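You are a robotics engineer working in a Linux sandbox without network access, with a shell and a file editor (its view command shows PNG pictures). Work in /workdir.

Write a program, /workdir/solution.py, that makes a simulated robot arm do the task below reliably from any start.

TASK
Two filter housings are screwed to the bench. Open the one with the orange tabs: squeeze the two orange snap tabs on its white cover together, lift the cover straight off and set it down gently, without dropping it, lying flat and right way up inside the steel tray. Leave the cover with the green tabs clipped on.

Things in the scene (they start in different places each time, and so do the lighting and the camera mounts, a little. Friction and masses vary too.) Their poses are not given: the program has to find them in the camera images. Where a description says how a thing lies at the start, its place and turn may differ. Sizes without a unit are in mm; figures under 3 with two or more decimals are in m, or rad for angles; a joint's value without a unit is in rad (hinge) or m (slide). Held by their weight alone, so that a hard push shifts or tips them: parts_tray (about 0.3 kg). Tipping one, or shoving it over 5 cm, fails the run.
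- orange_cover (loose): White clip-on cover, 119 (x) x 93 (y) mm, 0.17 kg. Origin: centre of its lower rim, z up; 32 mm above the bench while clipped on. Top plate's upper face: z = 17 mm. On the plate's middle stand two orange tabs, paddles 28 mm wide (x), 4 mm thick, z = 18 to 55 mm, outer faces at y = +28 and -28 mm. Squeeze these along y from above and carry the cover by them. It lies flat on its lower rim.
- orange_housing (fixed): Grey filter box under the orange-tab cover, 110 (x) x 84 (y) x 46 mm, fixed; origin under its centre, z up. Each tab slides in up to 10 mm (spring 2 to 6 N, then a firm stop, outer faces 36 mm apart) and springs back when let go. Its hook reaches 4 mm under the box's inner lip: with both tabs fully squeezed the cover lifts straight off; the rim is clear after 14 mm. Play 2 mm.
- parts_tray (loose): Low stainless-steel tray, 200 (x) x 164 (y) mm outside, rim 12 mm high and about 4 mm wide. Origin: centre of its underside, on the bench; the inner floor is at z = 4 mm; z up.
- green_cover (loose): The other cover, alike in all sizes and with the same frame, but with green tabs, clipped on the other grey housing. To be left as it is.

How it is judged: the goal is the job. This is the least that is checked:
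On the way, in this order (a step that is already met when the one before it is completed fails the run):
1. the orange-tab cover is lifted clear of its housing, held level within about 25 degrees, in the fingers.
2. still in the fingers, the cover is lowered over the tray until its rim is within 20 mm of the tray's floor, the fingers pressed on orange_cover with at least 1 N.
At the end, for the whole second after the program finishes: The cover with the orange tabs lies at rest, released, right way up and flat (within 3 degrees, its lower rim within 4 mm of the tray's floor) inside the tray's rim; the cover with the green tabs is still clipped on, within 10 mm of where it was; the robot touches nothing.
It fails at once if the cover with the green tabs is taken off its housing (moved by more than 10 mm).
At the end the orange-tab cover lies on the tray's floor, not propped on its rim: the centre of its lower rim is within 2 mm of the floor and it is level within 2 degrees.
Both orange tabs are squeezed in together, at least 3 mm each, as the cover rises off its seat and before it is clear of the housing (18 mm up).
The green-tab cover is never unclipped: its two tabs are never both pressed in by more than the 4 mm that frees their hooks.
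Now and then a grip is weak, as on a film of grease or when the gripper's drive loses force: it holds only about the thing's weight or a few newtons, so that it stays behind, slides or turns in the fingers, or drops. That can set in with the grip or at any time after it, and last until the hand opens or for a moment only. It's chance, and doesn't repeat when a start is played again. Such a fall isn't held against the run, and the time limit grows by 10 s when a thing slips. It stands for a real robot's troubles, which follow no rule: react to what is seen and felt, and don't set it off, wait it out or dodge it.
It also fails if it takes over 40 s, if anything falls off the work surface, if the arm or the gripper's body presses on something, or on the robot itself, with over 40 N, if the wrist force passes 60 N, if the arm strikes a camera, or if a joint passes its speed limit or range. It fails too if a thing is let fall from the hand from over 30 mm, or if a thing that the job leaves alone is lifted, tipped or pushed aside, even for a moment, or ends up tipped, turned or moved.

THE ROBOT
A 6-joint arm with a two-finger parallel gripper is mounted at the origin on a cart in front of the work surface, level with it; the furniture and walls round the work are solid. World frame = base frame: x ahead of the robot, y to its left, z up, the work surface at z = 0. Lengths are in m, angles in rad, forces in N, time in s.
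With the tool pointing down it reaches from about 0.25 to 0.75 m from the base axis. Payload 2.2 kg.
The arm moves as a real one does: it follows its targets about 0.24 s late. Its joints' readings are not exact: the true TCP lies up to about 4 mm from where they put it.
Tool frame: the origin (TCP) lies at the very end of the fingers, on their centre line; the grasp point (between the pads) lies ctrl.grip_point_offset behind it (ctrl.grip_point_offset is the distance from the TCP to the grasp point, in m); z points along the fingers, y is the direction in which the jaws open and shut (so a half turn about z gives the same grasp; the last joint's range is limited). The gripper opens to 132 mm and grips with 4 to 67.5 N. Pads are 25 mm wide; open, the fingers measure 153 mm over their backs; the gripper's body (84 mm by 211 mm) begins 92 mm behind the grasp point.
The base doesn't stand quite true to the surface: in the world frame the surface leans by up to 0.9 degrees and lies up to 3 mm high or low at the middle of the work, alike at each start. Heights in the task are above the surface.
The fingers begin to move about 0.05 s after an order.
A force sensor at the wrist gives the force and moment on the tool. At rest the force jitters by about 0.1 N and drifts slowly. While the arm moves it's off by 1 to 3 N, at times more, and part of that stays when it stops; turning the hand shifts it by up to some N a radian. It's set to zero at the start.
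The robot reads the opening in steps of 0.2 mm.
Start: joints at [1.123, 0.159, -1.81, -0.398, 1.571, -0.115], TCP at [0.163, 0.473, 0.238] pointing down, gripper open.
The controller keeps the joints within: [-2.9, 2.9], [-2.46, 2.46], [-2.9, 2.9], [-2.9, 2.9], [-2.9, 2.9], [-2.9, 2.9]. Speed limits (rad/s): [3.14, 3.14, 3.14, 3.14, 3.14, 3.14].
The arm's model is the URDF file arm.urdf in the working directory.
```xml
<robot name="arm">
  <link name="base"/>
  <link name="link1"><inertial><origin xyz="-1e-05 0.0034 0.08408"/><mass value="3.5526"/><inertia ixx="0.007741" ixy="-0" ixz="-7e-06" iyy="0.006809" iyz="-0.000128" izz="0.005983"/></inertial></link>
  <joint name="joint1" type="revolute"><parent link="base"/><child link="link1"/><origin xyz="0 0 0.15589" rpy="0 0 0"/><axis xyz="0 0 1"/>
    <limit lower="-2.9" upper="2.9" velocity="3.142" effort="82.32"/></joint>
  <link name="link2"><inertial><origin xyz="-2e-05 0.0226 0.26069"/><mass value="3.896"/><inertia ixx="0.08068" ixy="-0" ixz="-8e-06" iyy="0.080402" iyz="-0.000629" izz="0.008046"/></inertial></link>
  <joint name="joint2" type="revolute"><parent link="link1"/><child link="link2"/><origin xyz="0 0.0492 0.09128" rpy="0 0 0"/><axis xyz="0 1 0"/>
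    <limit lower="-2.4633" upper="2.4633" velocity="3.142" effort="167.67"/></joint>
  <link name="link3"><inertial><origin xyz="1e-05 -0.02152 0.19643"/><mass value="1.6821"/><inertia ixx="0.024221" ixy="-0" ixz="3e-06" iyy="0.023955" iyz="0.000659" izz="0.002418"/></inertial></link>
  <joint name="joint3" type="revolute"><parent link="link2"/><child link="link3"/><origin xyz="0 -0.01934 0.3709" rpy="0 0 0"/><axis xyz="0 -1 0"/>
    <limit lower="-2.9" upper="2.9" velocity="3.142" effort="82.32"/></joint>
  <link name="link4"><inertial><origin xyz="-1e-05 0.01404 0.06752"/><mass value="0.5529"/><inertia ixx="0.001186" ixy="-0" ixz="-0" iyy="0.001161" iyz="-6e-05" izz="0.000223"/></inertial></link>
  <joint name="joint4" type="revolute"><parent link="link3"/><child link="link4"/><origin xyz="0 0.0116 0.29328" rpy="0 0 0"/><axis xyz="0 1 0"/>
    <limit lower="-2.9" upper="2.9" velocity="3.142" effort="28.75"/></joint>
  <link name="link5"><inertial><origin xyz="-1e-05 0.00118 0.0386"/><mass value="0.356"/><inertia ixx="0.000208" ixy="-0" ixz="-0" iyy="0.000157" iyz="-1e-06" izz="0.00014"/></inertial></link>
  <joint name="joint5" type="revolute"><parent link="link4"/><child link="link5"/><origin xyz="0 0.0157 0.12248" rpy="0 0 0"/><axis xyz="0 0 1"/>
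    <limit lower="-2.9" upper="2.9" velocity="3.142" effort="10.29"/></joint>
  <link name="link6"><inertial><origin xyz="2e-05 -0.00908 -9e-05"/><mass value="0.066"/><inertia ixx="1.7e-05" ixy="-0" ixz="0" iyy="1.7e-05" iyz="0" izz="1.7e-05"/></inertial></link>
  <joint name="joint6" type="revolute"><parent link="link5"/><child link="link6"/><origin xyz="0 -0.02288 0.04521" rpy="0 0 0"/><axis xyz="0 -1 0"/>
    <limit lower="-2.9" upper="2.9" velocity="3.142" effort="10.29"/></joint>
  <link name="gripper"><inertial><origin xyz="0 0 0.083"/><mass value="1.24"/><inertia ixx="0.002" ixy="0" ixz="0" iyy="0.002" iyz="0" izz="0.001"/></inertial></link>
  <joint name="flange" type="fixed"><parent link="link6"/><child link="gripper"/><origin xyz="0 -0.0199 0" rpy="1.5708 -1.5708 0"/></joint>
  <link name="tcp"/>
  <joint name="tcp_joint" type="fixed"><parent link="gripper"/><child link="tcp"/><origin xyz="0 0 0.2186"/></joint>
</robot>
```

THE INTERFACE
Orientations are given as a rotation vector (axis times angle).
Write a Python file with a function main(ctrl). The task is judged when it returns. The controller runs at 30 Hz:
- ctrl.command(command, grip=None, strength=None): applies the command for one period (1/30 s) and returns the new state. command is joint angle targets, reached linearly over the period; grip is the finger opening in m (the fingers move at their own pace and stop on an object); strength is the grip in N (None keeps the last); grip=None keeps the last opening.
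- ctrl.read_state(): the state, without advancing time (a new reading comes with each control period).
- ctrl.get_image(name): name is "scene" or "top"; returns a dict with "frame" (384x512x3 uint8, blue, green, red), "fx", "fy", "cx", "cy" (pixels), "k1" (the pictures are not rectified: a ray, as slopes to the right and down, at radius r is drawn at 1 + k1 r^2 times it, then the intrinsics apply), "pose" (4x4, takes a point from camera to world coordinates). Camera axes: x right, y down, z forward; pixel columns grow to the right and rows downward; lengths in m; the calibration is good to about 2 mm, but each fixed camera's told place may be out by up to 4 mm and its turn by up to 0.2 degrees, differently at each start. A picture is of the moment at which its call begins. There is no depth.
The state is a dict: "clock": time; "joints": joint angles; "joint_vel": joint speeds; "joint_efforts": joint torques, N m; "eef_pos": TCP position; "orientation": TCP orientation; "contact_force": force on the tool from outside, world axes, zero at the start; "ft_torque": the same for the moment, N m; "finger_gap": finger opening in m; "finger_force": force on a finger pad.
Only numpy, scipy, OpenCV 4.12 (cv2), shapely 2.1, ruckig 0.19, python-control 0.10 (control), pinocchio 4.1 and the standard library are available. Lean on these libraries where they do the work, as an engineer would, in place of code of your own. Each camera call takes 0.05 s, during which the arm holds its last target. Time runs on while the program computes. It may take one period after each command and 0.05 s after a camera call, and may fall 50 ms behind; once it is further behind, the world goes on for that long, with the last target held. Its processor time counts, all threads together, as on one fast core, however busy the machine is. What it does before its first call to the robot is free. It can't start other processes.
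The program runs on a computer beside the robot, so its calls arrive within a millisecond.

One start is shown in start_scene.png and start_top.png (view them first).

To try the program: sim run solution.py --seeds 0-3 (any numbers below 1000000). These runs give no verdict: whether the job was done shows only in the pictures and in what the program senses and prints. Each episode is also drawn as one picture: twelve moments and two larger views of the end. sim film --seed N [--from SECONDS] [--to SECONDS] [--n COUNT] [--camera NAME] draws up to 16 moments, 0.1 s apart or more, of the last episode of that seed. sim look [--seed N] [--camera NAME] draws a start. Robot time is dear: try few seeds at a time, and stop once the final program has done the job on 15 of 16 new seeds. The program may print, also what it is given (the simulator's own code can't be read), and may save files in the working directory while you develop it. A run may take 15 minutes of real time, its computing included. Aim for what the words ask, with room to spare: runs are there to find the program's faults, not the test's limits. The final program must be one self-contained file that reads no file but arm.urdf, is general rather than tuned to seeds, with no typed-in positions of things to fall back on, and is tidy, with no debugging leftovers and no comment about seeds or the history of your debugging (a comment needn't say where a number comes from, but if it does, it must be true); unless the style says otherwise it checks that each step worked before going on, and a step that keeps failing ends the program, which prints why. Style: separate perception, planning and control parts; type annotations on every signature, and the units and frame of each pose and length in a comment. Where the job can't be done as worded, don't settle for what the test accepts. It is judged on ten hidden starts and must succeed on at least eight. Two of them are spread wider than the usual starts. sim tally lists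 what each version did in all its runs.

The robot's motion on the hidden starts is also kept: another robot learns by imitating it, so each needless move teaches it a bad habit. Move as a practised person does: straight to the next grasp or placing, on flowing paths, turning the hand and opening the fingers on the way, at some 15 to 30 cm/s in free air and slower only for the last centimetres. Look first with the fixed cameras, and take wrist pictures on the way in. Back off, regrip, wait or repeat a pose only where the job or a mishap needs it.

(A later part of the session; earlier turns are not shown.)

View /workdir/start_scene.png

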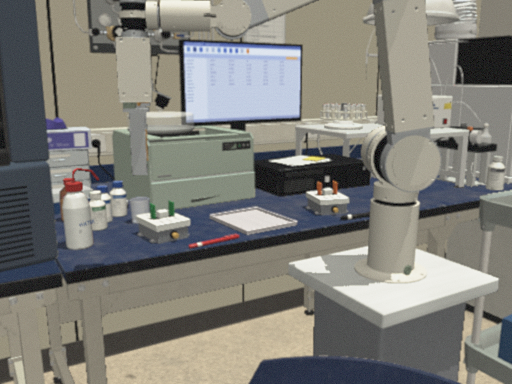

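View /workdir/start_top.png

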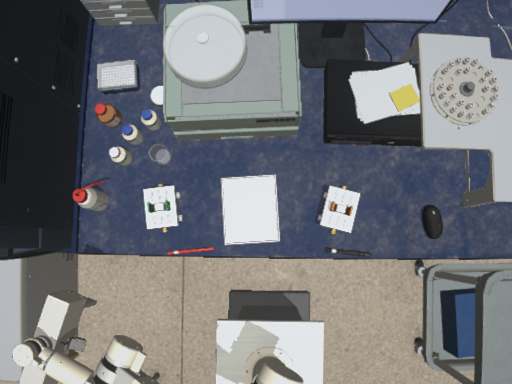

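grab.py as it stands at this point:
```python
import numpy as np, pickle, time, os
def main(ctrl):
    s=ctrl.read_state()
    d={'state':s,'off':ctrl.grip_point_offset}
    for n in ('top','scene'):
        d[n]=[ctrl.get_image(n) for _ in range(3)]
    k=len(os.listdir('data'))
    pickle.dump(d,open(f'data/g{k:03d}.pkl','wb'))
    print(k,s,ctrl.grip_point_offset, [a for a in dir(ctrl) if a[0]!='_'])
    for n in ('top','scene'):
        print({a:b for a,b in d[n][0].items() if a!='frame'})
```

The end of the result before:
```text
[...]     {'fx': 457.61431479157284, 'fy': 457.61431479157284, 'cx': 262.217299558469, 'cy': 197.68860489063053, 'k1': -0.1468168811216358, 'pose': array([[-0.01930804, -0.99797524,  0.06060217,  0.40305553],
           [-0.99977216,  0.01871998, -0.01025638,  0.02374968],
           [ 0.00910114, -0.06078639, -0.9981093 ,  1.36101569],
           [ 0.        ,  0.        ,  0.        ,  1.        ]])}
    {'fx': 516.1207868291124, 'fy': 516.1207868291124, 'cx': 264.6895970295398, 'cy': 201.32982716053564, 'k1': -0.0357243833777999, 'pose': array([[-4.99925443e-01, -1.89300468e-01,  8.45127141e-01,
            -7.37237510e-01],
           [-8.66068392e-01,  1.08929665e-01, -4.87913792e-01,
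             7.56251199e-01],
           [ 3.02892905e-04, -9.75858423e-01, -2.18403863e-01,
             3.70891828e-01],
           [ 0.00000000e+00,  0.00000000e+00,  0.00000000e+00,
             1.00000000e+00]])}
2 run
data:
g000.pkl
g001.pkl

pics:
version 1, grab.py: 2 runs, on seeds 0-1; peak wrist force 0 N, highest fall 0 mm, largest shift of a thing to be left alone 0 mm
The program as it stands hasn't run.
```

```bash
cd /workdir; sim run grab.py --seeds 2-15 | grep -c ran; ls pics . data; cat > view.py <<'E'
import pickle,cv2,numpy as np,glob
fs=sorted(glob.glob('data/g*.pkl'))
D=[pickle.load(open(f,'rb')) for f in fs]
for n,(a,b,c,d) in (('top',(110,300,60,460)),('scene',(140,290,60,460))):
    ims=[x[n][0]['frame'][a:b,c:d] for x in D]
    cv2.imwrite(f'm_{n}.png',np.vstack([np.hstack(ims[i:i+4]) for i in range(0,16,4)]))
E
python view.py
```

View /workdir/m_top.png

View /workdir/m_scene.png

```text
14
.:
arm.urdf
data
grab.py
pics
start_scene.png
start_top.png

data:
g000.pkl
g001.pkl
g002.pkl
g003.pkl
g004.pkl
g005.pkl
g006.pkl
g007.pkl
g008.pkl
g009.pkl
g010.pkl
g011.pkl
g012.pkl
g013.pkl
g014.pkl
g015.pkl

pics:
```

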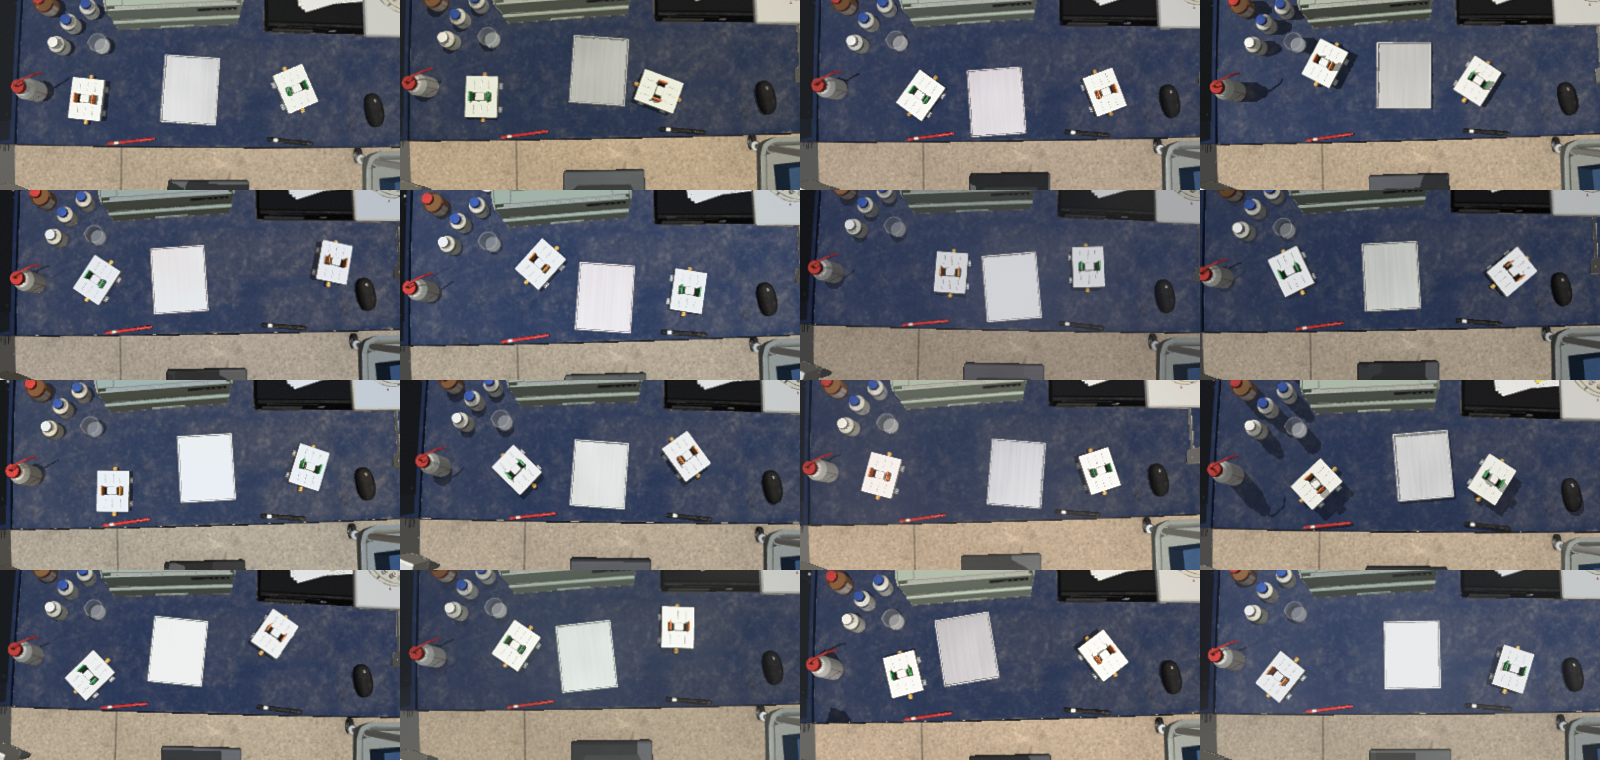

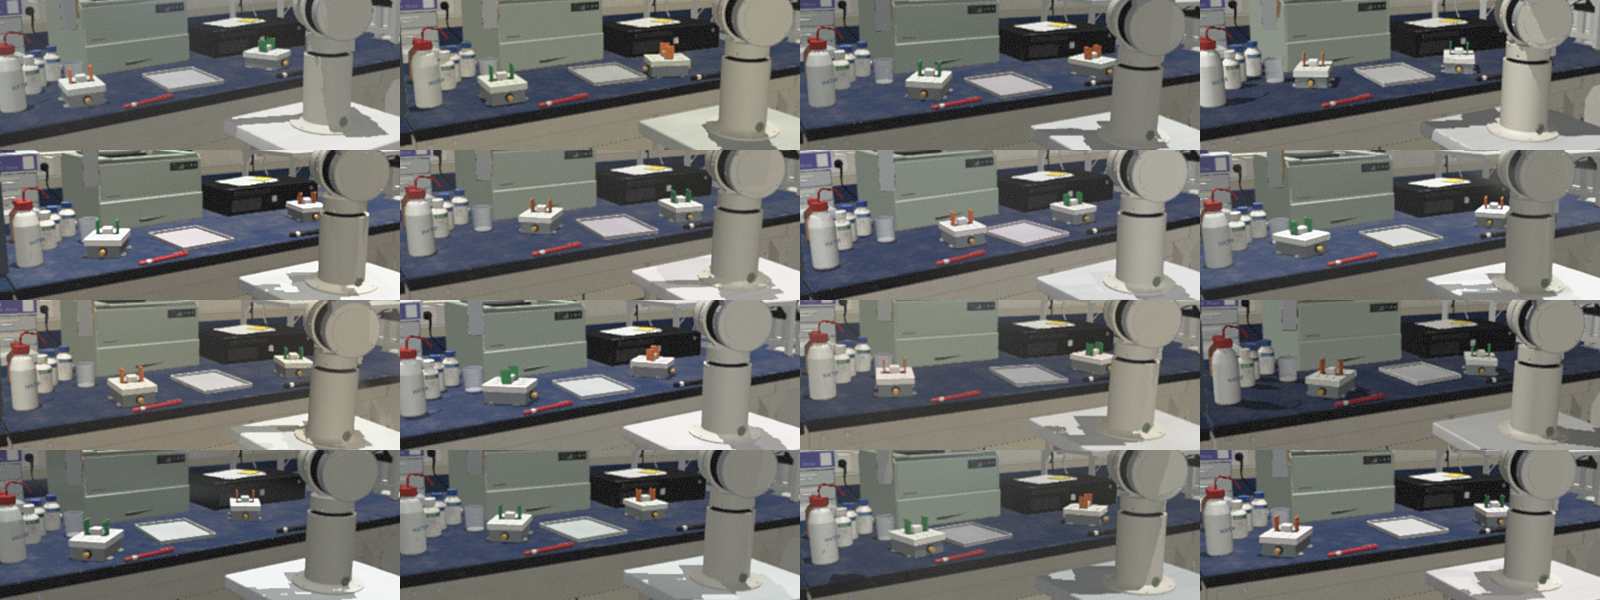

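```bash
cd /workdir; cat > view2.py <<'E'
import pickle,cv2,numpy as np,glob
fs=sorted(glob.glob('data/g*.pkl'))
D=[pickle.load(open(f,'rb')) for f in fs]
ims=[cv2.resize(D[i]['top'][0]['frame'][140:260,115:395],None,fx=6,fy=6,interpolation=cv2.INTER_CUBIC) for i in (1,3)]
cv2.imwrite('z.png',np.vstack(ims))
for x in D:
    a,b=[x['top'][k]['frame'].astype(float) for k in (0,1)]
    print((a-b).std()/1.414, x['top'][0]['pose'][:3,3], x['scene'][0]['pose'][:3,3])
E
python view2.py
```

View /workdir/z.png

```text
0.6948160562543719 [0.40082257 0.03520216 1.36389711] [-0.75256969  0.73843974  0.36643906]
0.709825752600367 [0.40305553 0.02374968 1.36101569] [-0.73723751  0.7562512   0.37089183]
0.7088625885808472 [0.40318518 0.01668354 1.38300557] [-0.74760614  0.74778786  0.38108241]
0.7441473450450072 [0.38772955 0.01724543 1.38775548] [-0.7565321   0.73655365  0.37704195]
0.7431796824490685 [0.37878325 0.0228582  1.38805211] [-0.7466094   0.76484017  0.36844028]
0.7278989669767972 [0.40482073 0.02224072 1.35848084] [-0.74084767  0.75922698  0.39077159]
0.759810882715855 [0.38744457 0.00363402 1.38751519] [-0.7351654   0.7646892   0.39190893]
0.7791509634863101 [0.40485611 0.03372317 1.35718461] [-0.76597509  0.74345266  0.36471687]
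0.7220500291902902 [0.37764023 0.03024154 1.37793386] [-0.76846694  0.75675626  0.38798133]
0.7459652643251561 [0.3750951 0.0169424 1.3840614] [-0.75479995  0.76953328  0.36789966]
0.6724147128939495 [0.39126108 0.02033519 1.39105082] [-0.76571073  0.75777986  0.36588228]
0.7378191211061922 [0.38061851 0.0213496  1.35826402] [-0.76477107  0.76169639  0.38889793]
0.7245968002907903 [0.38444139 0.01487453 1.39053365] [-0.73581861  0.75197982  0.38380587]
0.6764364029928361 [0.40244289 0.00806838 1.36598384] [-0.74713824  0.75492167  0.36956486]
0.6897991621919017 [0.37864833 0.01679354 1.35812252] [-0.74639443  0.75239584  0.36618525]
0.6831552655300174 [0.38101256 0.00744587 1.35686887] [-0.77048917  0.75122747  0.36563042]
```

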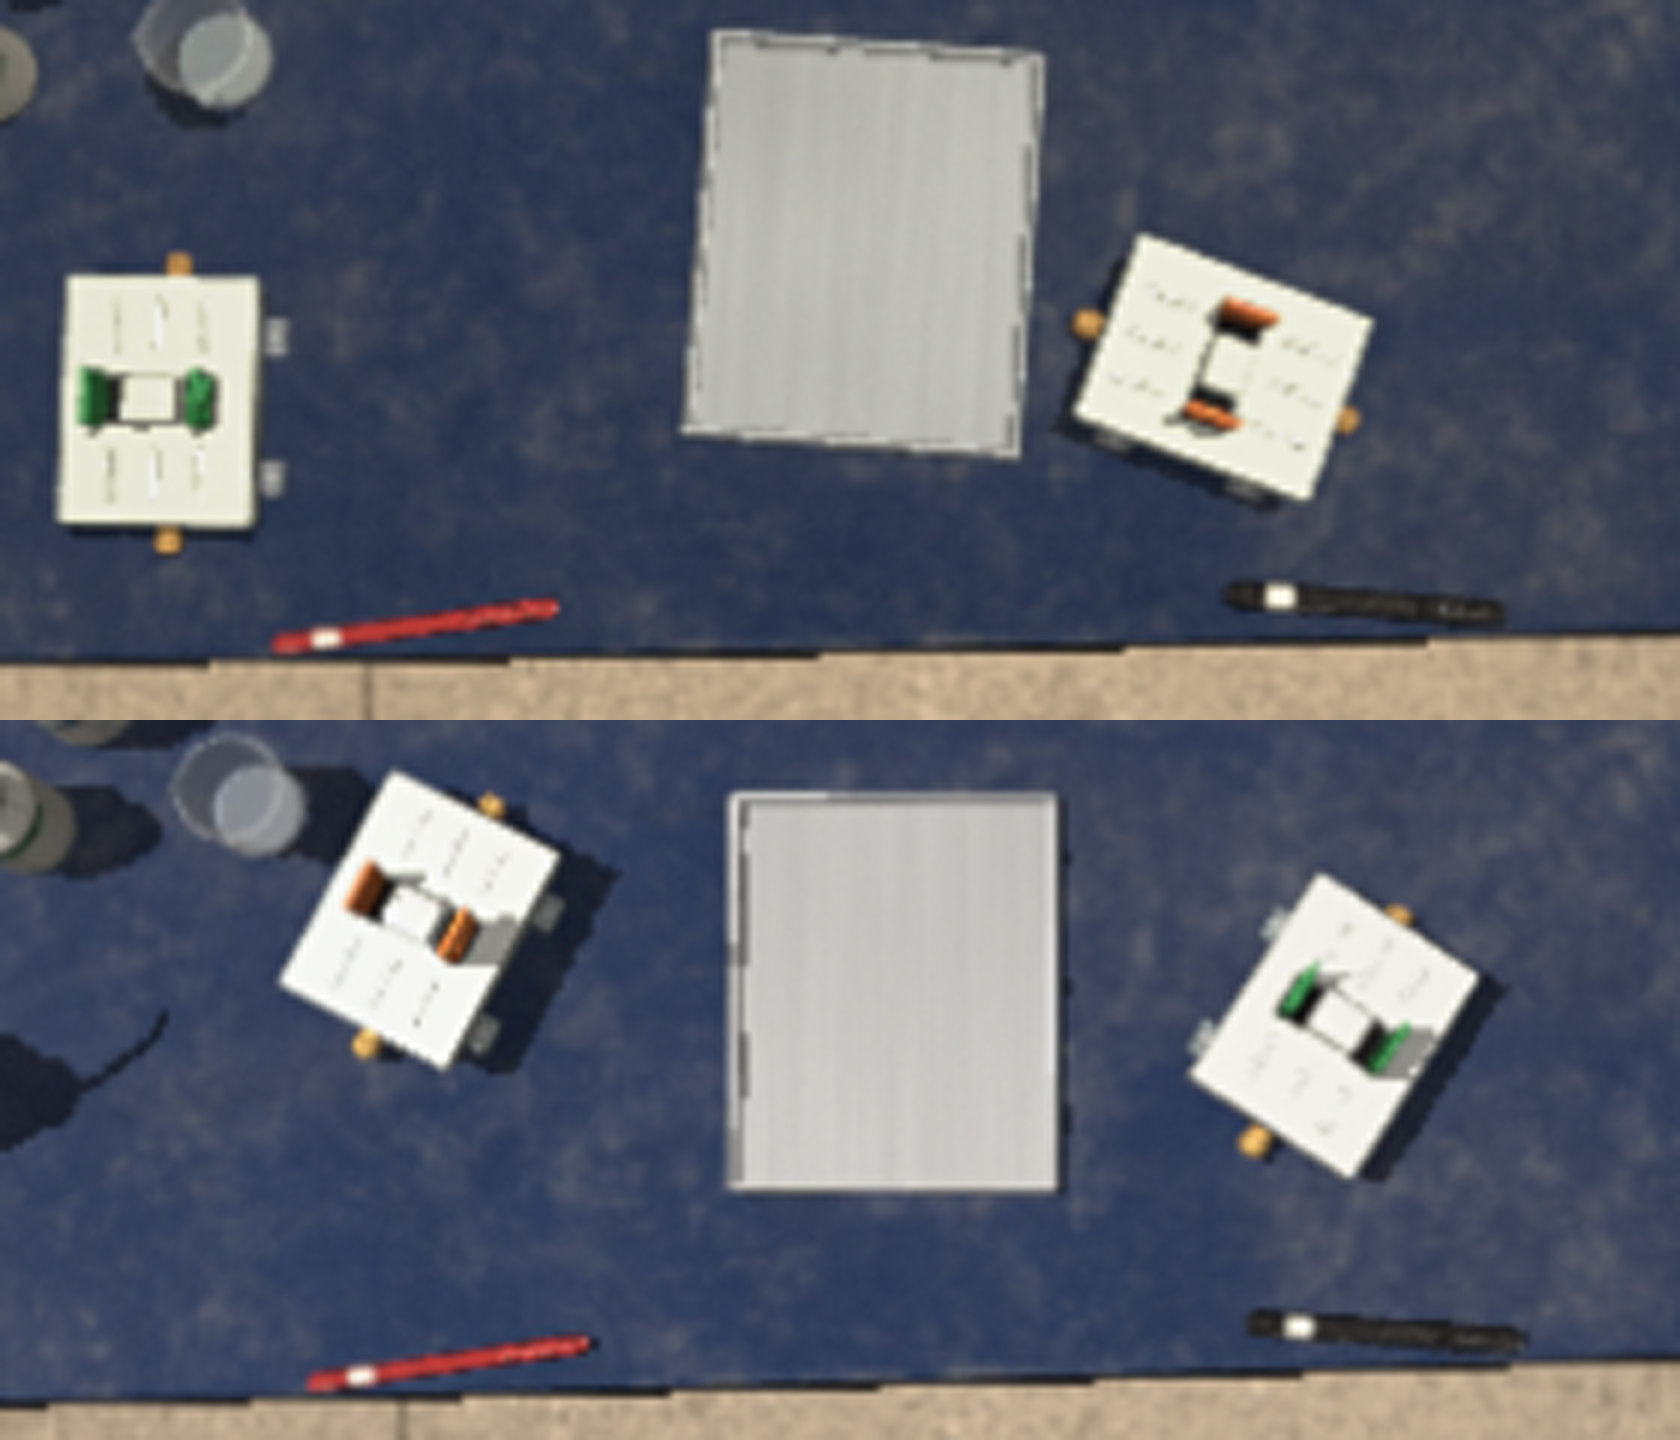

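```bash
cd /workdir; cat > view3.py <<'E'
import pickle,cv2,numpy as np,glob
fs=sorted(glob.glob('data/g*.pkl'))
D=[pickle.load(open(f,'rb')) for f in fs]
def ray(c,u,v):
    K=np.array([[c['fx'],0,c['cx']],[0,c['fy'],c['cy']],[0,0,1]])
    p=cv2.undistortPoints(np.array([[[u,v]]],float),K,np.array([c['k1'],0,0,0]))[0,0]
    d=c['pose'][:3,:3]@[*p,1]; return c['pose'][:3,3],d/np.linalg.norm(d)
def tri(a,b):
    A=sum(np.eye(3)-np.outer(d,d) for o,d in (a,b)); return np.linalg.solve(A,sum((np.eye(3)-np.outer(d,d))@o for o,d in (a,b)))
t,s=D[0]['top'][0],D[0]['scene'][0]
cv2.imwrite('z.png',np.vstack([cv2.resize(t['frame'][120:260,60:260],None,fx=6,fy=6,interpolation=cv2.INTER_CUBIC)[:700],cv2.resize(s['frame'][160:260,40:240],None,fx=6,fy=6,interpolation=cv2.INTER_CUBIC)]))
print('bottle cap',tri(ray(t,79,197),ray(s,70,184)))
ims=[]
for x in D:
    row=[]
    for n,(a,b,c,d) in (('top',(110,300,60,460)),('scene',(140,290,60,460))):
        f=x[n][0]['frame'][a:b,c:d]; h=cv2.cvtColor(f,cv2.COLOR_BGR2HSV)
        o=f//4; m=(h[...,1]>110)&(h[...,2]>60)
        o[m&(h[...,0]<5)]=(0,0,255);o[m&(h[...,0]>=5)&(h[...,0]<14)]=(0,255,0);o[m&(h[...,0]>=14)&(h[...,0]<25)]=(255,255,0)
        row.append(o)
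    ims.append(np.vstack(row))
cv2.imwrite('m.png',np.vstack([np.hstack(ims[i:i+4]) for i in range(0,16,4)]))
E
python view3.py
```

View /workdir/z.png

View /workdir/m.png

```text
bottle cap [0.50249951 0.52138799 0.15820336]
```

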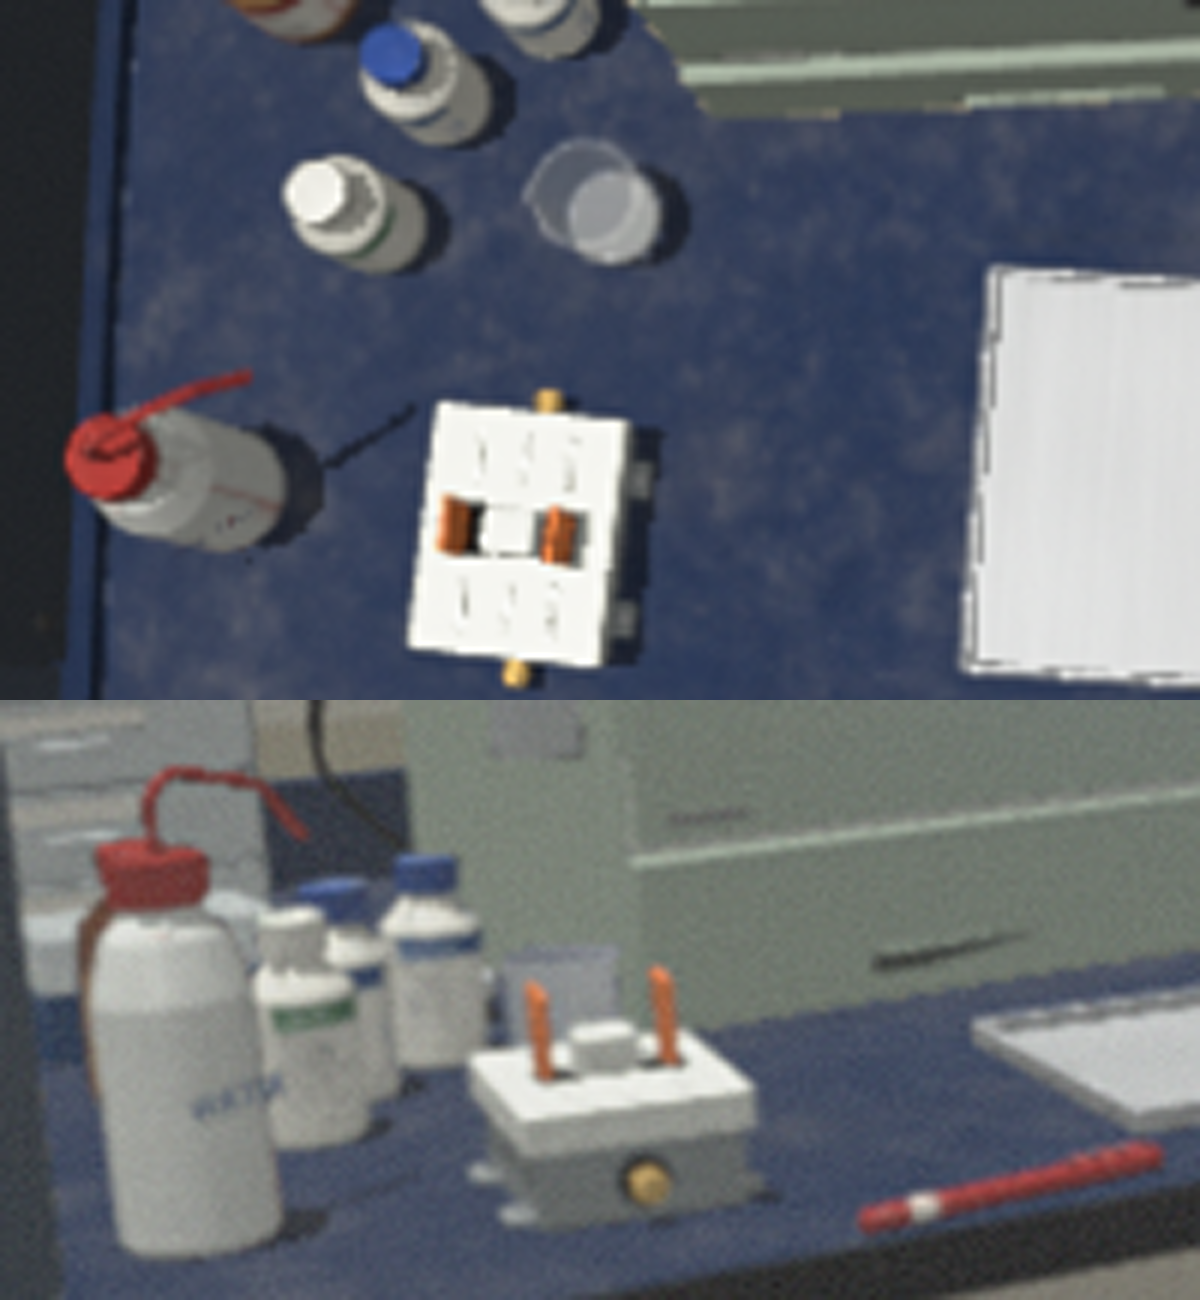

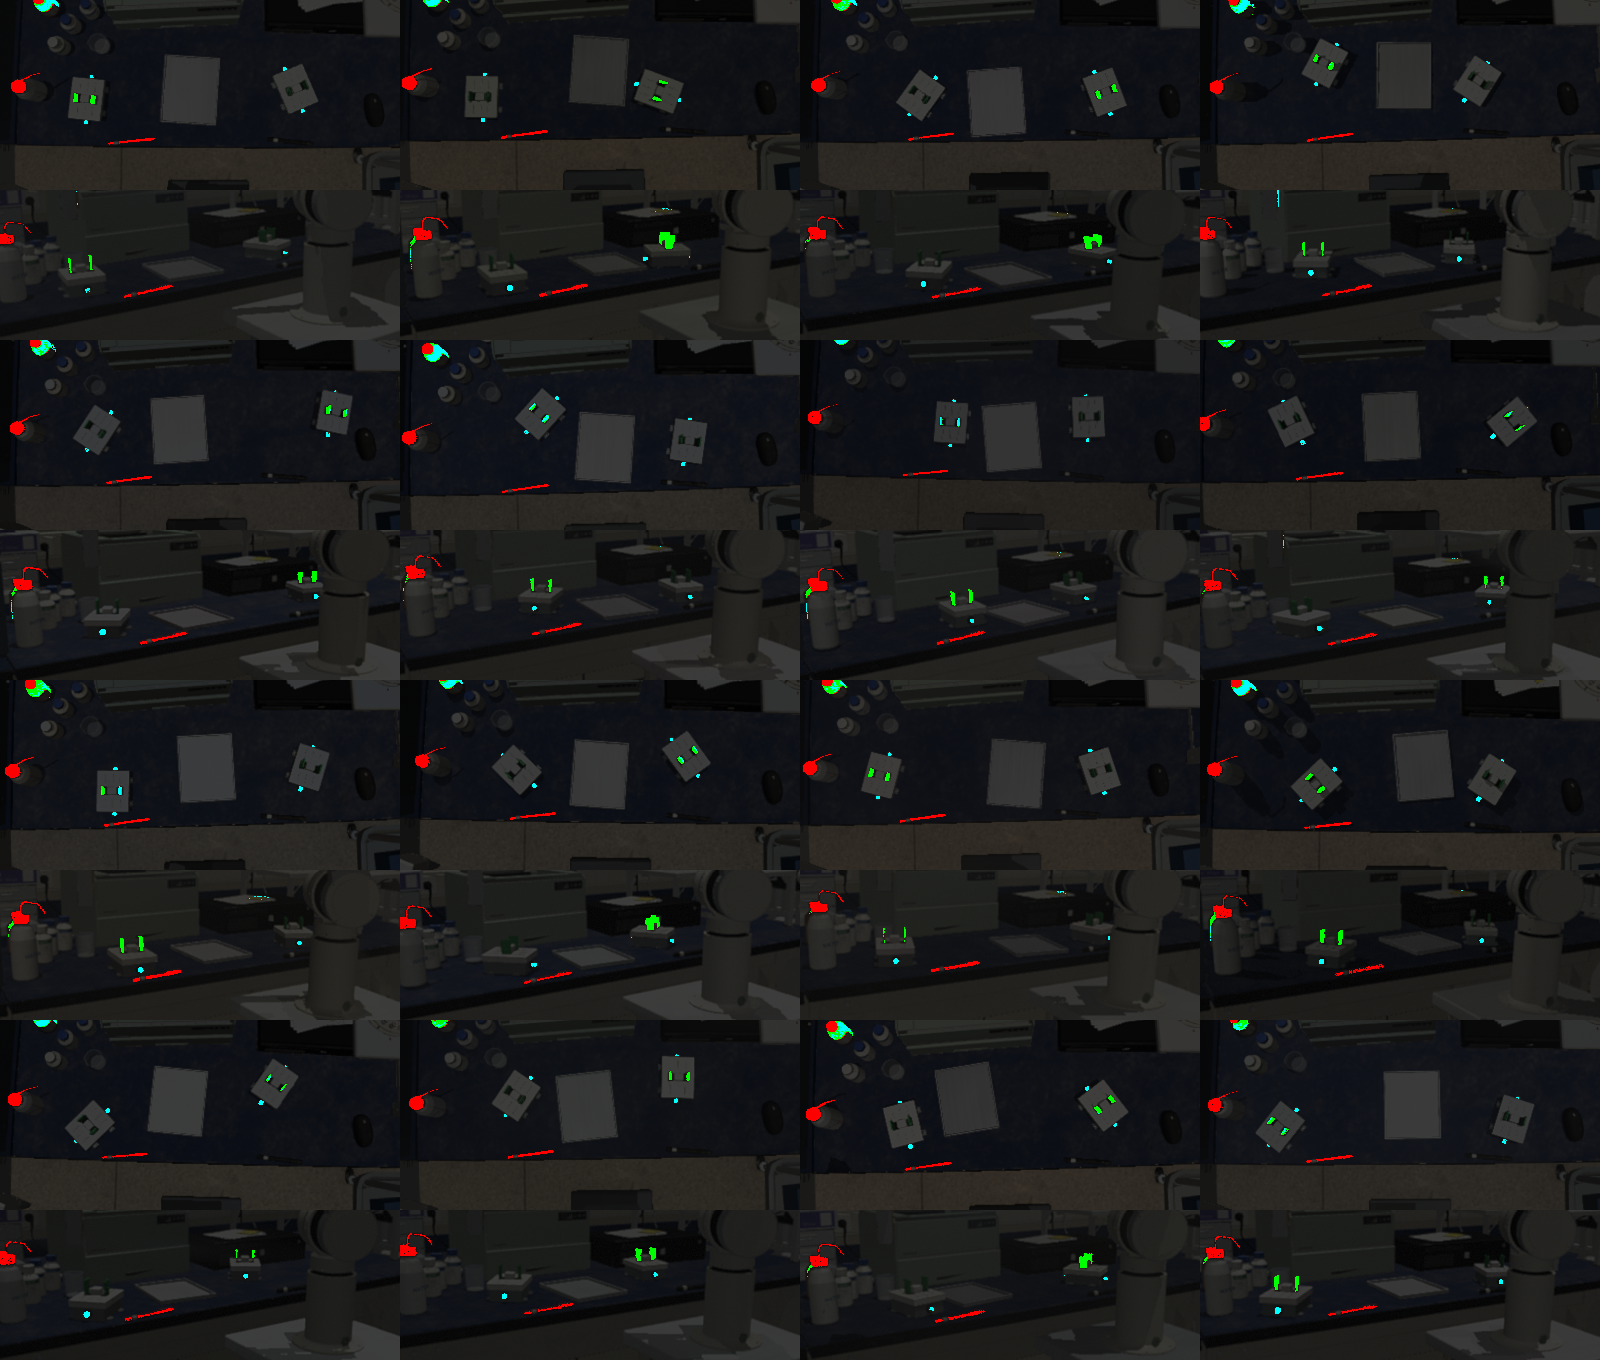

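```bash
cd /workdir; cat > p_head.py <<'E'
"""Unclip the orange-tab filter cover and lay it in the steel tray.

Units are m, rad, N and s. "World" is the robot's base frame (z up, the bench at z = 0).
The cover frame has its origin at the centre of the lower rim, with the tabs on its y axis.
The tray frame has its origin at the centre of the underside, with the long side along x.
The tool frame has its origin at the TCP, z along the fingers and y along the jaws' travel.
"""
from __future__ import annotations

import itertools
from dataclasses import dataclass, replace
from typing import Any, Callable, Iterator

import cv2
import numpy as np
import pinocchio as pin
from scipy.ndimage import gaussian_filter1d
from scipy.spatial.transform import Rotation, Slerp
from shapely import LineString, Point

Array = np.ndarray

# ------------------------------------------------------------------ the parts (lengths in m)

COVER_SIZE = (0.119, 0.093)  # cover frame, x and y
PLATE_Z = 0.017              # cover frame, upper face of the top plate
TAB_Y = 0.026                # cover frame, mid-plane of a free tab
TAB_WIDTH = 0.028            # cover frame, along x
TAB_TOP_Z = 0.055            # cover frame
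FREE_GAP = 0.056             # over the outer faces of the free tabs
SQUEEZED_GAP = 0.036         # over the outer faces of the tabs at their stops
SEAT_Z = 0.032               # world, rim of a clipped-on cover
TRAY_SIZE = (0.200, 0.164)   # tray frame, x and y, outside
TRAY_WALL = 0.004            # width of the tray's rim
TRAY_RIM_Z = 0.012           # tray frame
TRAY_FLOOR_Z = 0.004         # tray frame

UP = np.array([0.0, 0.0, 1.0])  # world


class StepFailed(Exception):
    """A step did not work, but another attempt may."""


class JobFailed(Exception):
    """The job cannot go on."""


@dataclass(frozen=True)
class Pose:
    """A frame in the world: its origin (m) and its orientation."""

    pos: Array
    rot: Rotation

    @staticmethod
    def level(pos: Array, yaw: float) -> Pose:
        """An upright frame at pos (world, m), turned by yaw (rad) about world z."""
        return Pose(np.asarray(pos, float), Rotation.from_rotvec(yaw * UP))

    @property
    def yaw(self) -> float:
        """Heading of the frame's x axis about world z, rad."""
        x_axis = self.rot.as_matrix()[:, 0]
        return float(np.arctan2(x_axis[1], x_axis[0]))

    @property
    def tilt(self) -> float:
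        """Angle between the frame's z axis and world z, rad."""
        return float(np.arccos(np.clip(self.rot.as_matrix()[2, 2], -1.0, 1.0)))

    def moved(self, shift: Array) -> Pose:
        """This pose displaced by shift (world, m)."""
        return Pose(self.pos + shift, self.rot)


def rectangle(size: tuple[float, float], z: float, per_side: int) -> tuple[Array, Array]:
    """Points on the sides of a centred rectangle, and their outward normals (part frame, m)."""
    along = np.linspace(-0.45, 0.45, per_side)[:, None]
    points, normals = [], []
    for normal in np.array([[1.0, 0, 0], [0, 1, 0], [-1, 0, 0], [0, -1, 0]]):
        points.append((normal / 2 + along * np.cross(UP, normal)) * [*size, 0.0] + z * UP)
        normals.append(np.tile(normal, (per_side, 1)))
    return np.vstack(points), np.vstack(normals)


E
cat > p_perc.py <<'E'
# ------------------------------------------------------------------ perception

ORANGE_HUES = (5, 22)   # OpenCV hue range
GREEN_HUES = (45, 85)
SEARCH_X = (0.20, 0.85)   # world, m: the part of the bench in and just beyond the arm's reach
SEARCH_Y = (-0.65, 0.65)
MIN_EDGE_SCORE = 0.25     # below this, an outline does not count as seen

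PLATE_OUTLINE = rectangle(COVER_SIZE, PLATE_Z, 12)   # cover frame, m
TRAY_OUTLINE = rectangle(TRAY_SIZE, TRAY_RIM_Z, 16)  # tray frame, m
TAB_POINTS = np.array(list(itertools.product(        # cover frame, m
    np.linspace(-0.4, 0.4, 3) * TAB_WIDTH, (-TAB_Y, TAB_Y),
    np.linspace(PLATE_Z + 0.005, TAB_TOP_Z - 0.003, 4))))


class View:
    """One picture with its camera model."""

    def __init__(self, image: dict[str, Any]) -> None:
        self.focal = np.array([image["fx"], image["fy"]])   # pixels
        self.centre = np.array([image["cx"], image["cy"]])  # pixels
        self.k1 = image["k1"]
        self.axes = image["pose"][:3, :3]    # camera to world
        self.origin = image["pose"][:3, 3]   # world, m
        self.hsv = cv2.cvtColor(image["frame"], cv2.COLOR_BGR2HSV)
        # The bench is dark blue, so the white and steel parts stand out best in red.
        self.light = cv2.GaussianBlur(image["frame"][..., 2].astype(np.float32), (0, 0), 0.6)

    def colour_mask(self, hues: tuple[int, int]) -> Array:
        """1 where the picture has a strong colour within hues, else 0."""
        return cv2.inRange(self.hsv, (hues[0], 95, 40), (hues[1], 255, 255)) // 255

    def project(self, points: Array) -> Array:
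        """Pixels of points (world, m)."""
        local = (points - self.origin) @ self.axes
        slopes = local[..., :2] / local[..., 2:]
        bend = 1.0 + self.k1 * np.sum(slopes ** 2, axis=-1, keepdims=True)
        return slopes * bend * self.focal + self.centre

    def on_plane(self, pixels: Array, z: float) -> Array:
        """Where the rays through pixels meet the level plane at z (world, m)."""
        drawn = slopes = (pixels - self.centre) / self.focal
        for _ in range(8):
            slopes = drawn / (1.0 + self.k1 * np.sum(slopes ** 2, axis=-1, keepdims=True))
        rays = np.column_stack([slopes, np.ones(len(slopes))]) @ self.axes.T
        return self.origin + rays * (z - self.origin[2]) / rays[:, 2:]


def sample(image: Array, pixels: Array) -> Array:
    """Interpolated image values at a 2-D array of pixels."""
    return cv2.remap(image, pixels.astype(np.float32), None, cv2.INTER_LINEAR)


def place(points: Array, poses: Array) -> Array:
    """Points (part frame, m) in the world for each row x, y, z (m), yaw, pitch, roll (rad)."""
    axes = Rotation.from_euler("ZYX", poses[:, 3:]).as_matrix()
    return points @ axes.transpose(0, 2, 1) + poses[:, None, :3]


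def as_row(pose: Pose) -> Array:
    """World x, y, z (m), yaw, pitch, roll (rad) of a pose."""
    return np.concatenate([pose.pos, pose.rot.as_euler("ZYX")])


def as_pose(row: Array) -> Pose:
    """The pose of world x, y, z (m), yaw, pitch, roll (rad)."""
    return Pose(row[:3], Rotation.from_euler("ZYX", row[3:]))


def edge_score(view: View, outline: tuple[Array, Array], poses: Array) -> Array:
    """For each pose row, how well the outline lies on an edge that is lighter inside (-1..1)."""
    points, normals = outline
    pixels = view.project(place(points, poses))
    along = view.project(place(points + 0.001 * np.cross(UP, normals), poses)) - pixels
    outward = along[..., ::-1] * [-1.0, 1.0]
    outward /= np.linalg.norm(outward, axis=-1, keepdims=True) + 1e-9
    step = sample(view.light, pixels - outward) - sample(view.light, pixels + outward)
    return np.mean(step / (np.abs(step) + 50.0), axis=1)


def refine(score: Callable[[Array], Array], start: Array, spread: Array,
           count: int, rounds: int) -> tuple[Array, float]:
    """Maximise score around start by the cross-entropy method; returns the best row and score."""
    rng = np.random.default_rng(0)
    mean, cov = start, np.diag(spread ** 2)
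    for _ in range(rounds):
        rows = rng.multivariate_normal(mean, cov, count, check_valid="ignore")
        elite = rows[np.argsort(score(rows))[-count // 8:]]
        cov = 0.25 * cov + 0.75 * (elite - mean).T @ (elite - mean) / len(elite)
        mean = elite.mean(axis=0)
    return mean, float(score(mean[None])[0])


def find_tray(top: View) -> Pose:
    """The tray's pose (world): a light rectangle of its size with dark bench around it."""
    cell = 0.006  # m per cell of the bench map
    xs, ys = np.arange(*SEARCH_X, cell), np.arange(*SEARCH_Y, cell)
    grid = np.stack(np.meshgrid(xs, ys, [TRAY_RIM_Z], indexing="ij"), axis=-1)[:, :, 0]
    bench_map = sample(top.light, top.project(grid))
    dark = np.percentile(bench_map, 25)
    bench_map = np.clip((bench_map - dark) / max(1.5 * dark, 40.0), 0.0, 1.0).astype(np.float32)

    dx, dy = np.mgrid[-25:26, -25:26] * cell
    best = (-np.inf, np.zeros(6))
    for yaw in np.radians(np.arange(-90, 90, 6)):
        outside = np.maximum(np.abs(dx * np.cos(yaw) + dy * np.sin(yaw)) - TRAY_SIZE[0] / 2,
                             np.abs(dy * np.cos(yaw) - dx * np.sin(yaw)) - TRAY_SIZE[1] / 2)
        inner, ring = outside < 0, (outside >= 0) & (outside < 2.5 * cell)
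        match = cv2.filter2D(bench_map, -1, inner / inner.sum() - ring / ring.sum())
        i, j = np.unravel_index(np.argmax(match), match.shape)
        if match[i, j] > best[0]:
            best = (match[i, j], np.array([xs[i], ys[j], 0.0, yaw, 0.0, 0.0]))
    return refit_tray(top, as_pose(best[1]))


def refit_tray(top: View, guess: Pose) -> Pose:
    """The tray's pose (world), from its edges near the guess."""
    row, score = refine(lambda rows: edge_score(top, TRAY_OUTLINE, rows), as_row(guess),
                        np.array([0.005, 0.005, 0, 0.05, 0, 0]), 96, 7)
    if score < MIN_EDGE_SCORE:
        raise JobFailed("the tray is not to be seen")
    return as_pose(row)


def tab_pairs(top: View, hues: tuple[int, int], rim_z: float) -> Iterator[Array]:
    """Pose rows (world) of covers suggested by pairs of tab-sized spots, for a rim at rim_z (m)."""
    _, _, stats, centroids = cv2.connectedComponentsWithStats(top.colour_mask(hues))
    area = stats[:, cv2.CC_STAT_AREA]
    spots = top.on_plane(centroids[(area >= 4) & (area <= 150)], rim_z + TAB_POINTS[:, 2].mean())
    spots = [p for p in spots if SEARCH_X[0] < p[0] < SEARCH_X[1] and SEARCH_Y[0] < p[1] < SEARCH_Y[1]]
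    for a, b in itertools.combinations(spots, 2):
        if abs(np.linalg.norm(a - b) - 2 * TAB_Y) < 0.016:
            yaw = np.arctan2(a[1] - b[1], a[0] - b[0]) - np.pi / 2
            yield np.array([*(a + b)[:2] / 2, rim_z, yaw, 0.0, 0.0])


def cover_scorer(views: list[View], hues: tuple[int, int]) -> Callable[[Array], Array]:
    """A score of cover pose rows: the plate's outline and the tabs' colour, over all views."""
    tints = [cv2.GaussianBlur(v.colour_mask(hues).astype(np.float32), (0, 0), 1.0) for v in views]

    def score(rows: Array) -> Array:
        tabs = place(TAB_POINTS, rows)
        return np.mean([edge_score(view, PLATE_OUTLINE, rows)
                        + 0.4 * sample(tint, view.project(tabs)).mean(axis=1)
                        for view, tint in zip(views, tints)], axis=0)

    return score


def find_clipped_cover(top: View, hues: tuple[int, int]) -> Pose | None:
    """The pose (world) of the cover with tabs of these hues, taken to be on its housing."""
    score = cover_scorer([top], hues)
    spread = np.array([0.004, 0.004, 0, 0.08, 0, 0])
    guesses = sorted(tab_pairs(top, hues, SEAT_Z), key=lambda row: -score(row[None])[0])
    fits = [refine(score, guess, spread, 96, 7) for guess in guesses[:3]]
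    row, best = max(fits, key=lambda fit: fit[1], default=(None, 0.0))
    return as_pose(row) if best > 2 * MIN_EDGE_SCORE else None


def find_loose_cover(top: View, scene: View) -> Pose | None:
    """The pose (world) of the orange-tab cover at any height and tilt, from both cameras."""
    score = cover_scorer([top, scene], ORANGE_HUES)
    spread = np.array([0.005, 0.005, 0.008, 0.08, 0.15, 0.15])
    guesses = [row for rim_z in (TRAY_FLOOR_Z, SEAT_Z) for row in tab_pairs(top, ORANGE_HUES, rim_z)]
    guesses.sort(key=lambda row: -score(row[None])[0])
    fits = [refine(score, guess, spread, 320, 14) for guess in guesses[:3]]
    row, best = max(fits, key=lambda fit: fit[1], default=(None, 0.0))
    return as_pose(row) if best > MIN_EDGE_SCORE else None


def scene_shift(scene: View, parts: list[tuple[tuple[Array, Array], Pose]]) -> Array:
    """The image shift (pixels) that makes the scene camera agree with outlines at known poses."""
    shifts = np.array(list(itertools.product(np.arange(-5.0, 5.1, 0.5), repeat=2)))
    total = np.zeros(len(shifts))
    for outline, pose in parts:
        # A small shift of the picture is a sideways shift of the part, scaled by its depth.
        depth = (pose.pos - scene.origin) @ scene.axes[:, 2]
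        rows = np.tile(as_row(pose), (len(shifts), 1))
        rows[:, :3] += (shifts / scene.focal * depth) @ scene.axes[:, :2].T
        total += edge_score(scene, outline, rows)
    return shifts[np.argmax(total)]


E
cat p_head.py p_perc.py > perc.py
cat > tperc.py <<'E'
import pickle,glob,time
from perc import *
cv2.setNumThreads(1)
D=[pickle.load(open(f,'rb')) for f in sorted(glob.glob('data/g*.pkl'))]
ims=[]
for x in D:
    t=time.process_time()
    top=View(x['top'][0]); tr=find_tray(top); o=find_clipped_cover(top,ORANGE_HUES); g=find_clipped_cover(top,GREEN_HUES)
    t1=time.process_time()-t
    sc=View(x['scene'][0]); sh=scene_shift(sc,[(TRAY_OUTLINE,tr),(PLATE_OUTLINE,o),(PLATE_OUTLINE,g)]); sc.centre=sc.centre+sh
    t=time.process_time();l=find_loose_cover(top,sc);t2=time.process_time()-t
    np.set_printoptions(precision=3,suppress=True,linewidth=200)
    print('%.2f %.2f'%(t1,t2),as_row(tr)[[0,1,3]],as_row(o)[[0,1,3]],as_row(g)[[0,1,3]],sh,(l.pos-o.pos)*1e3,'tilt %.1f'%np.degrees(l.tilt),edge_score(top,TRAY_OUTLINE,as_row(tr)[None]),cover_scorer([top],ORANGE_HUES)(as_row(o)[None]),cover_scorer([top],GREEN_HUES)(as_row(g)[None]))
    im=cv2.resize(x['top'][0]['frame'],None,fx=3,fy=3,interpolation=cv2.INTER_CUBIC)
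    for ol,p,c in ((TRAY_OUTLINE,tr,(255,0,255)),(PLATE_OUTLINE,o,(0,0,255)),(PLATE_OUTLINE,g,(0,200,0))):
        for q in top.project(place(ol[0],as_row(p)[None]))[0]: cv2.circle(im,tuple(np.round(q*3+1).astype(int).tolist()),1,c,-1)
    ims.append(im[450:780,330:1260])
cv2.imwrite('m.png',np.vstack([np.hstack(ims[i:i+2]) for i in range(0,8,2)]))
E
python tperc.py
```

View /workdir/m.png

```text
0.15 0.51 [ 0.512  0.067 -0.061] [ 0.48   0.369 -0.095] [ 0.513 -0.24  -2.745] [3. 1.] [ 0.185 -0.217  0.34 ] tilt 0.6 [0.648] [0.995] [0.911]
0.10 0.37 [ 0.539  0.019 -0.088] [ 0.471 -0.152 -1.942] [ 0.464  0.362 -0.033] [0.5 0. ] [ 0.277 -0.755 -0.979] tilt 1.4 [0.6] [0.99] [0.932]
0.11 0.38 [0.456 0.038 0.058] [ 0.479 -0.282 -2.795] [ 0.477  0.26  -0.638] [-2.  -1.5] [ 0.417 -0.392  0.428] tilt 1.5 [0.653] [0.982] [0.931]
0.11 0.43 [ 0.54   0.013 -0.029] [ 0.578  0.246 -0.507] [ 0.512 -0.205 -0.608] [0.  1.5] [ 0.597 -0.124  0.84 ] tilt 2.8 [0.639] [0.968] [0.884]
0.10 0.36 [0.504 0.086 0.049] [ 0.545 -0.381 -0.231] [ 0.504  0.329 -0.589] [-1.5 -1. ] [ 0.531 -1.272  1.851] tilt 5.6 [0.665] [0.942] [0.893]
0.10 0.36 [ 0.466  0.002 -0.102] [ 0.567  0.187 -0.757] [ 0.475 -0.24  -0.185] [-1. -1.] [ 1.085  0.032 -0.69 ] tilt 2.7 [0.668] [0.946] [0.909]
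0.09 0.36 [ 0.471 -0.019  0.105] [ 0.507  0.161 -0.049] [ 0.532 -0.245 -3.09 ] [-1.5 -1.5] [ 0.397 -0.78   0.506] tilt 2.2 [0.618] [0.886] [0.828]
0.08 0.24 [0.5   0.028 0.039] [ 0.505 -0.325 -0.905] [ 0.515  0.316 -2.7  ] [0.5 1. ] [ 0.358 -0.288  1.162] tilt 2.2 [0.614] [0.944] [0.905]
0.09 0.38 [ 0.511 -0.003  0.031] [ 0.447  0.272 -0.029] [ 0.501 -0.307 -0.348] [-1.5 -2.5] [-0.277 -1.498  0.193] tilt 2.2 [0.669] [0.96] [0.924]
0.12 0.37 [ 0.489  0.043 -0.061] [ 0.542 -0.215 -2.516] [ 0.496  0.286 -2.325] [1.5 0. ] [ 1.21  -0.226 -0.953] tilt 2.0 [0.654] [0.959] [0.899]
0.10 0.37 [ 0.483 -0.045 -0.108] [ 0.486  0.357 -0.276] [ 0.481 -0.291 -2.857] [ 0.5 -1. ] [ 0.714 -0.343  1.616] tilt 2.4 [0.624] [0.974] [0.909]
0.09 0.37 [ 0.53  -0.04   0.095] [ 0.469  0.268 -0.8  ] [ 0.487 -0.24  -0.574] [-1.5  0. ] [ 0.495 -0.523 -0.601] tilt 1.6 [0.639] [0.976] [0.931]
0.11 0.36 [ 0.525  0.086 -0.077] [ 0.581 -0.203 -0.585] [ 0.444  0.344 -0.771] [ 1.5 -1.5] [0.974 0.054 1.884] tilt 3.4 [0.687] [0.921] [0.933]
0.12 0.50 [0.497 0.072 0.091] [ 0.574 -0.198 -0.061] [ 0.53   0.275 -0.613] [ 1. -1.] [ 0.363 -1.609  1.803] tilt 4.5 [0.637] [0.961] [0.867]
0.14 0.40 [0.549 0.127 0.143] [ 0.516 -0.271 -2.519] [ 0.476  0.31  -2.903] [ 0.5 -1. ] [ 1.045  0.106 -0.268] tilt 1.7 [0.643] [0.976] [0.947]
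0.09 0.35 [ 0.513 -0.004  0.007] [ 0.448  0.381 -0.68 ] [ 0.466 -0.296 -0.329] [2.  0.5] [ 0.566 -1.559  1.659] tilt 3.0 [0.647] [0.926] [0.854]
```

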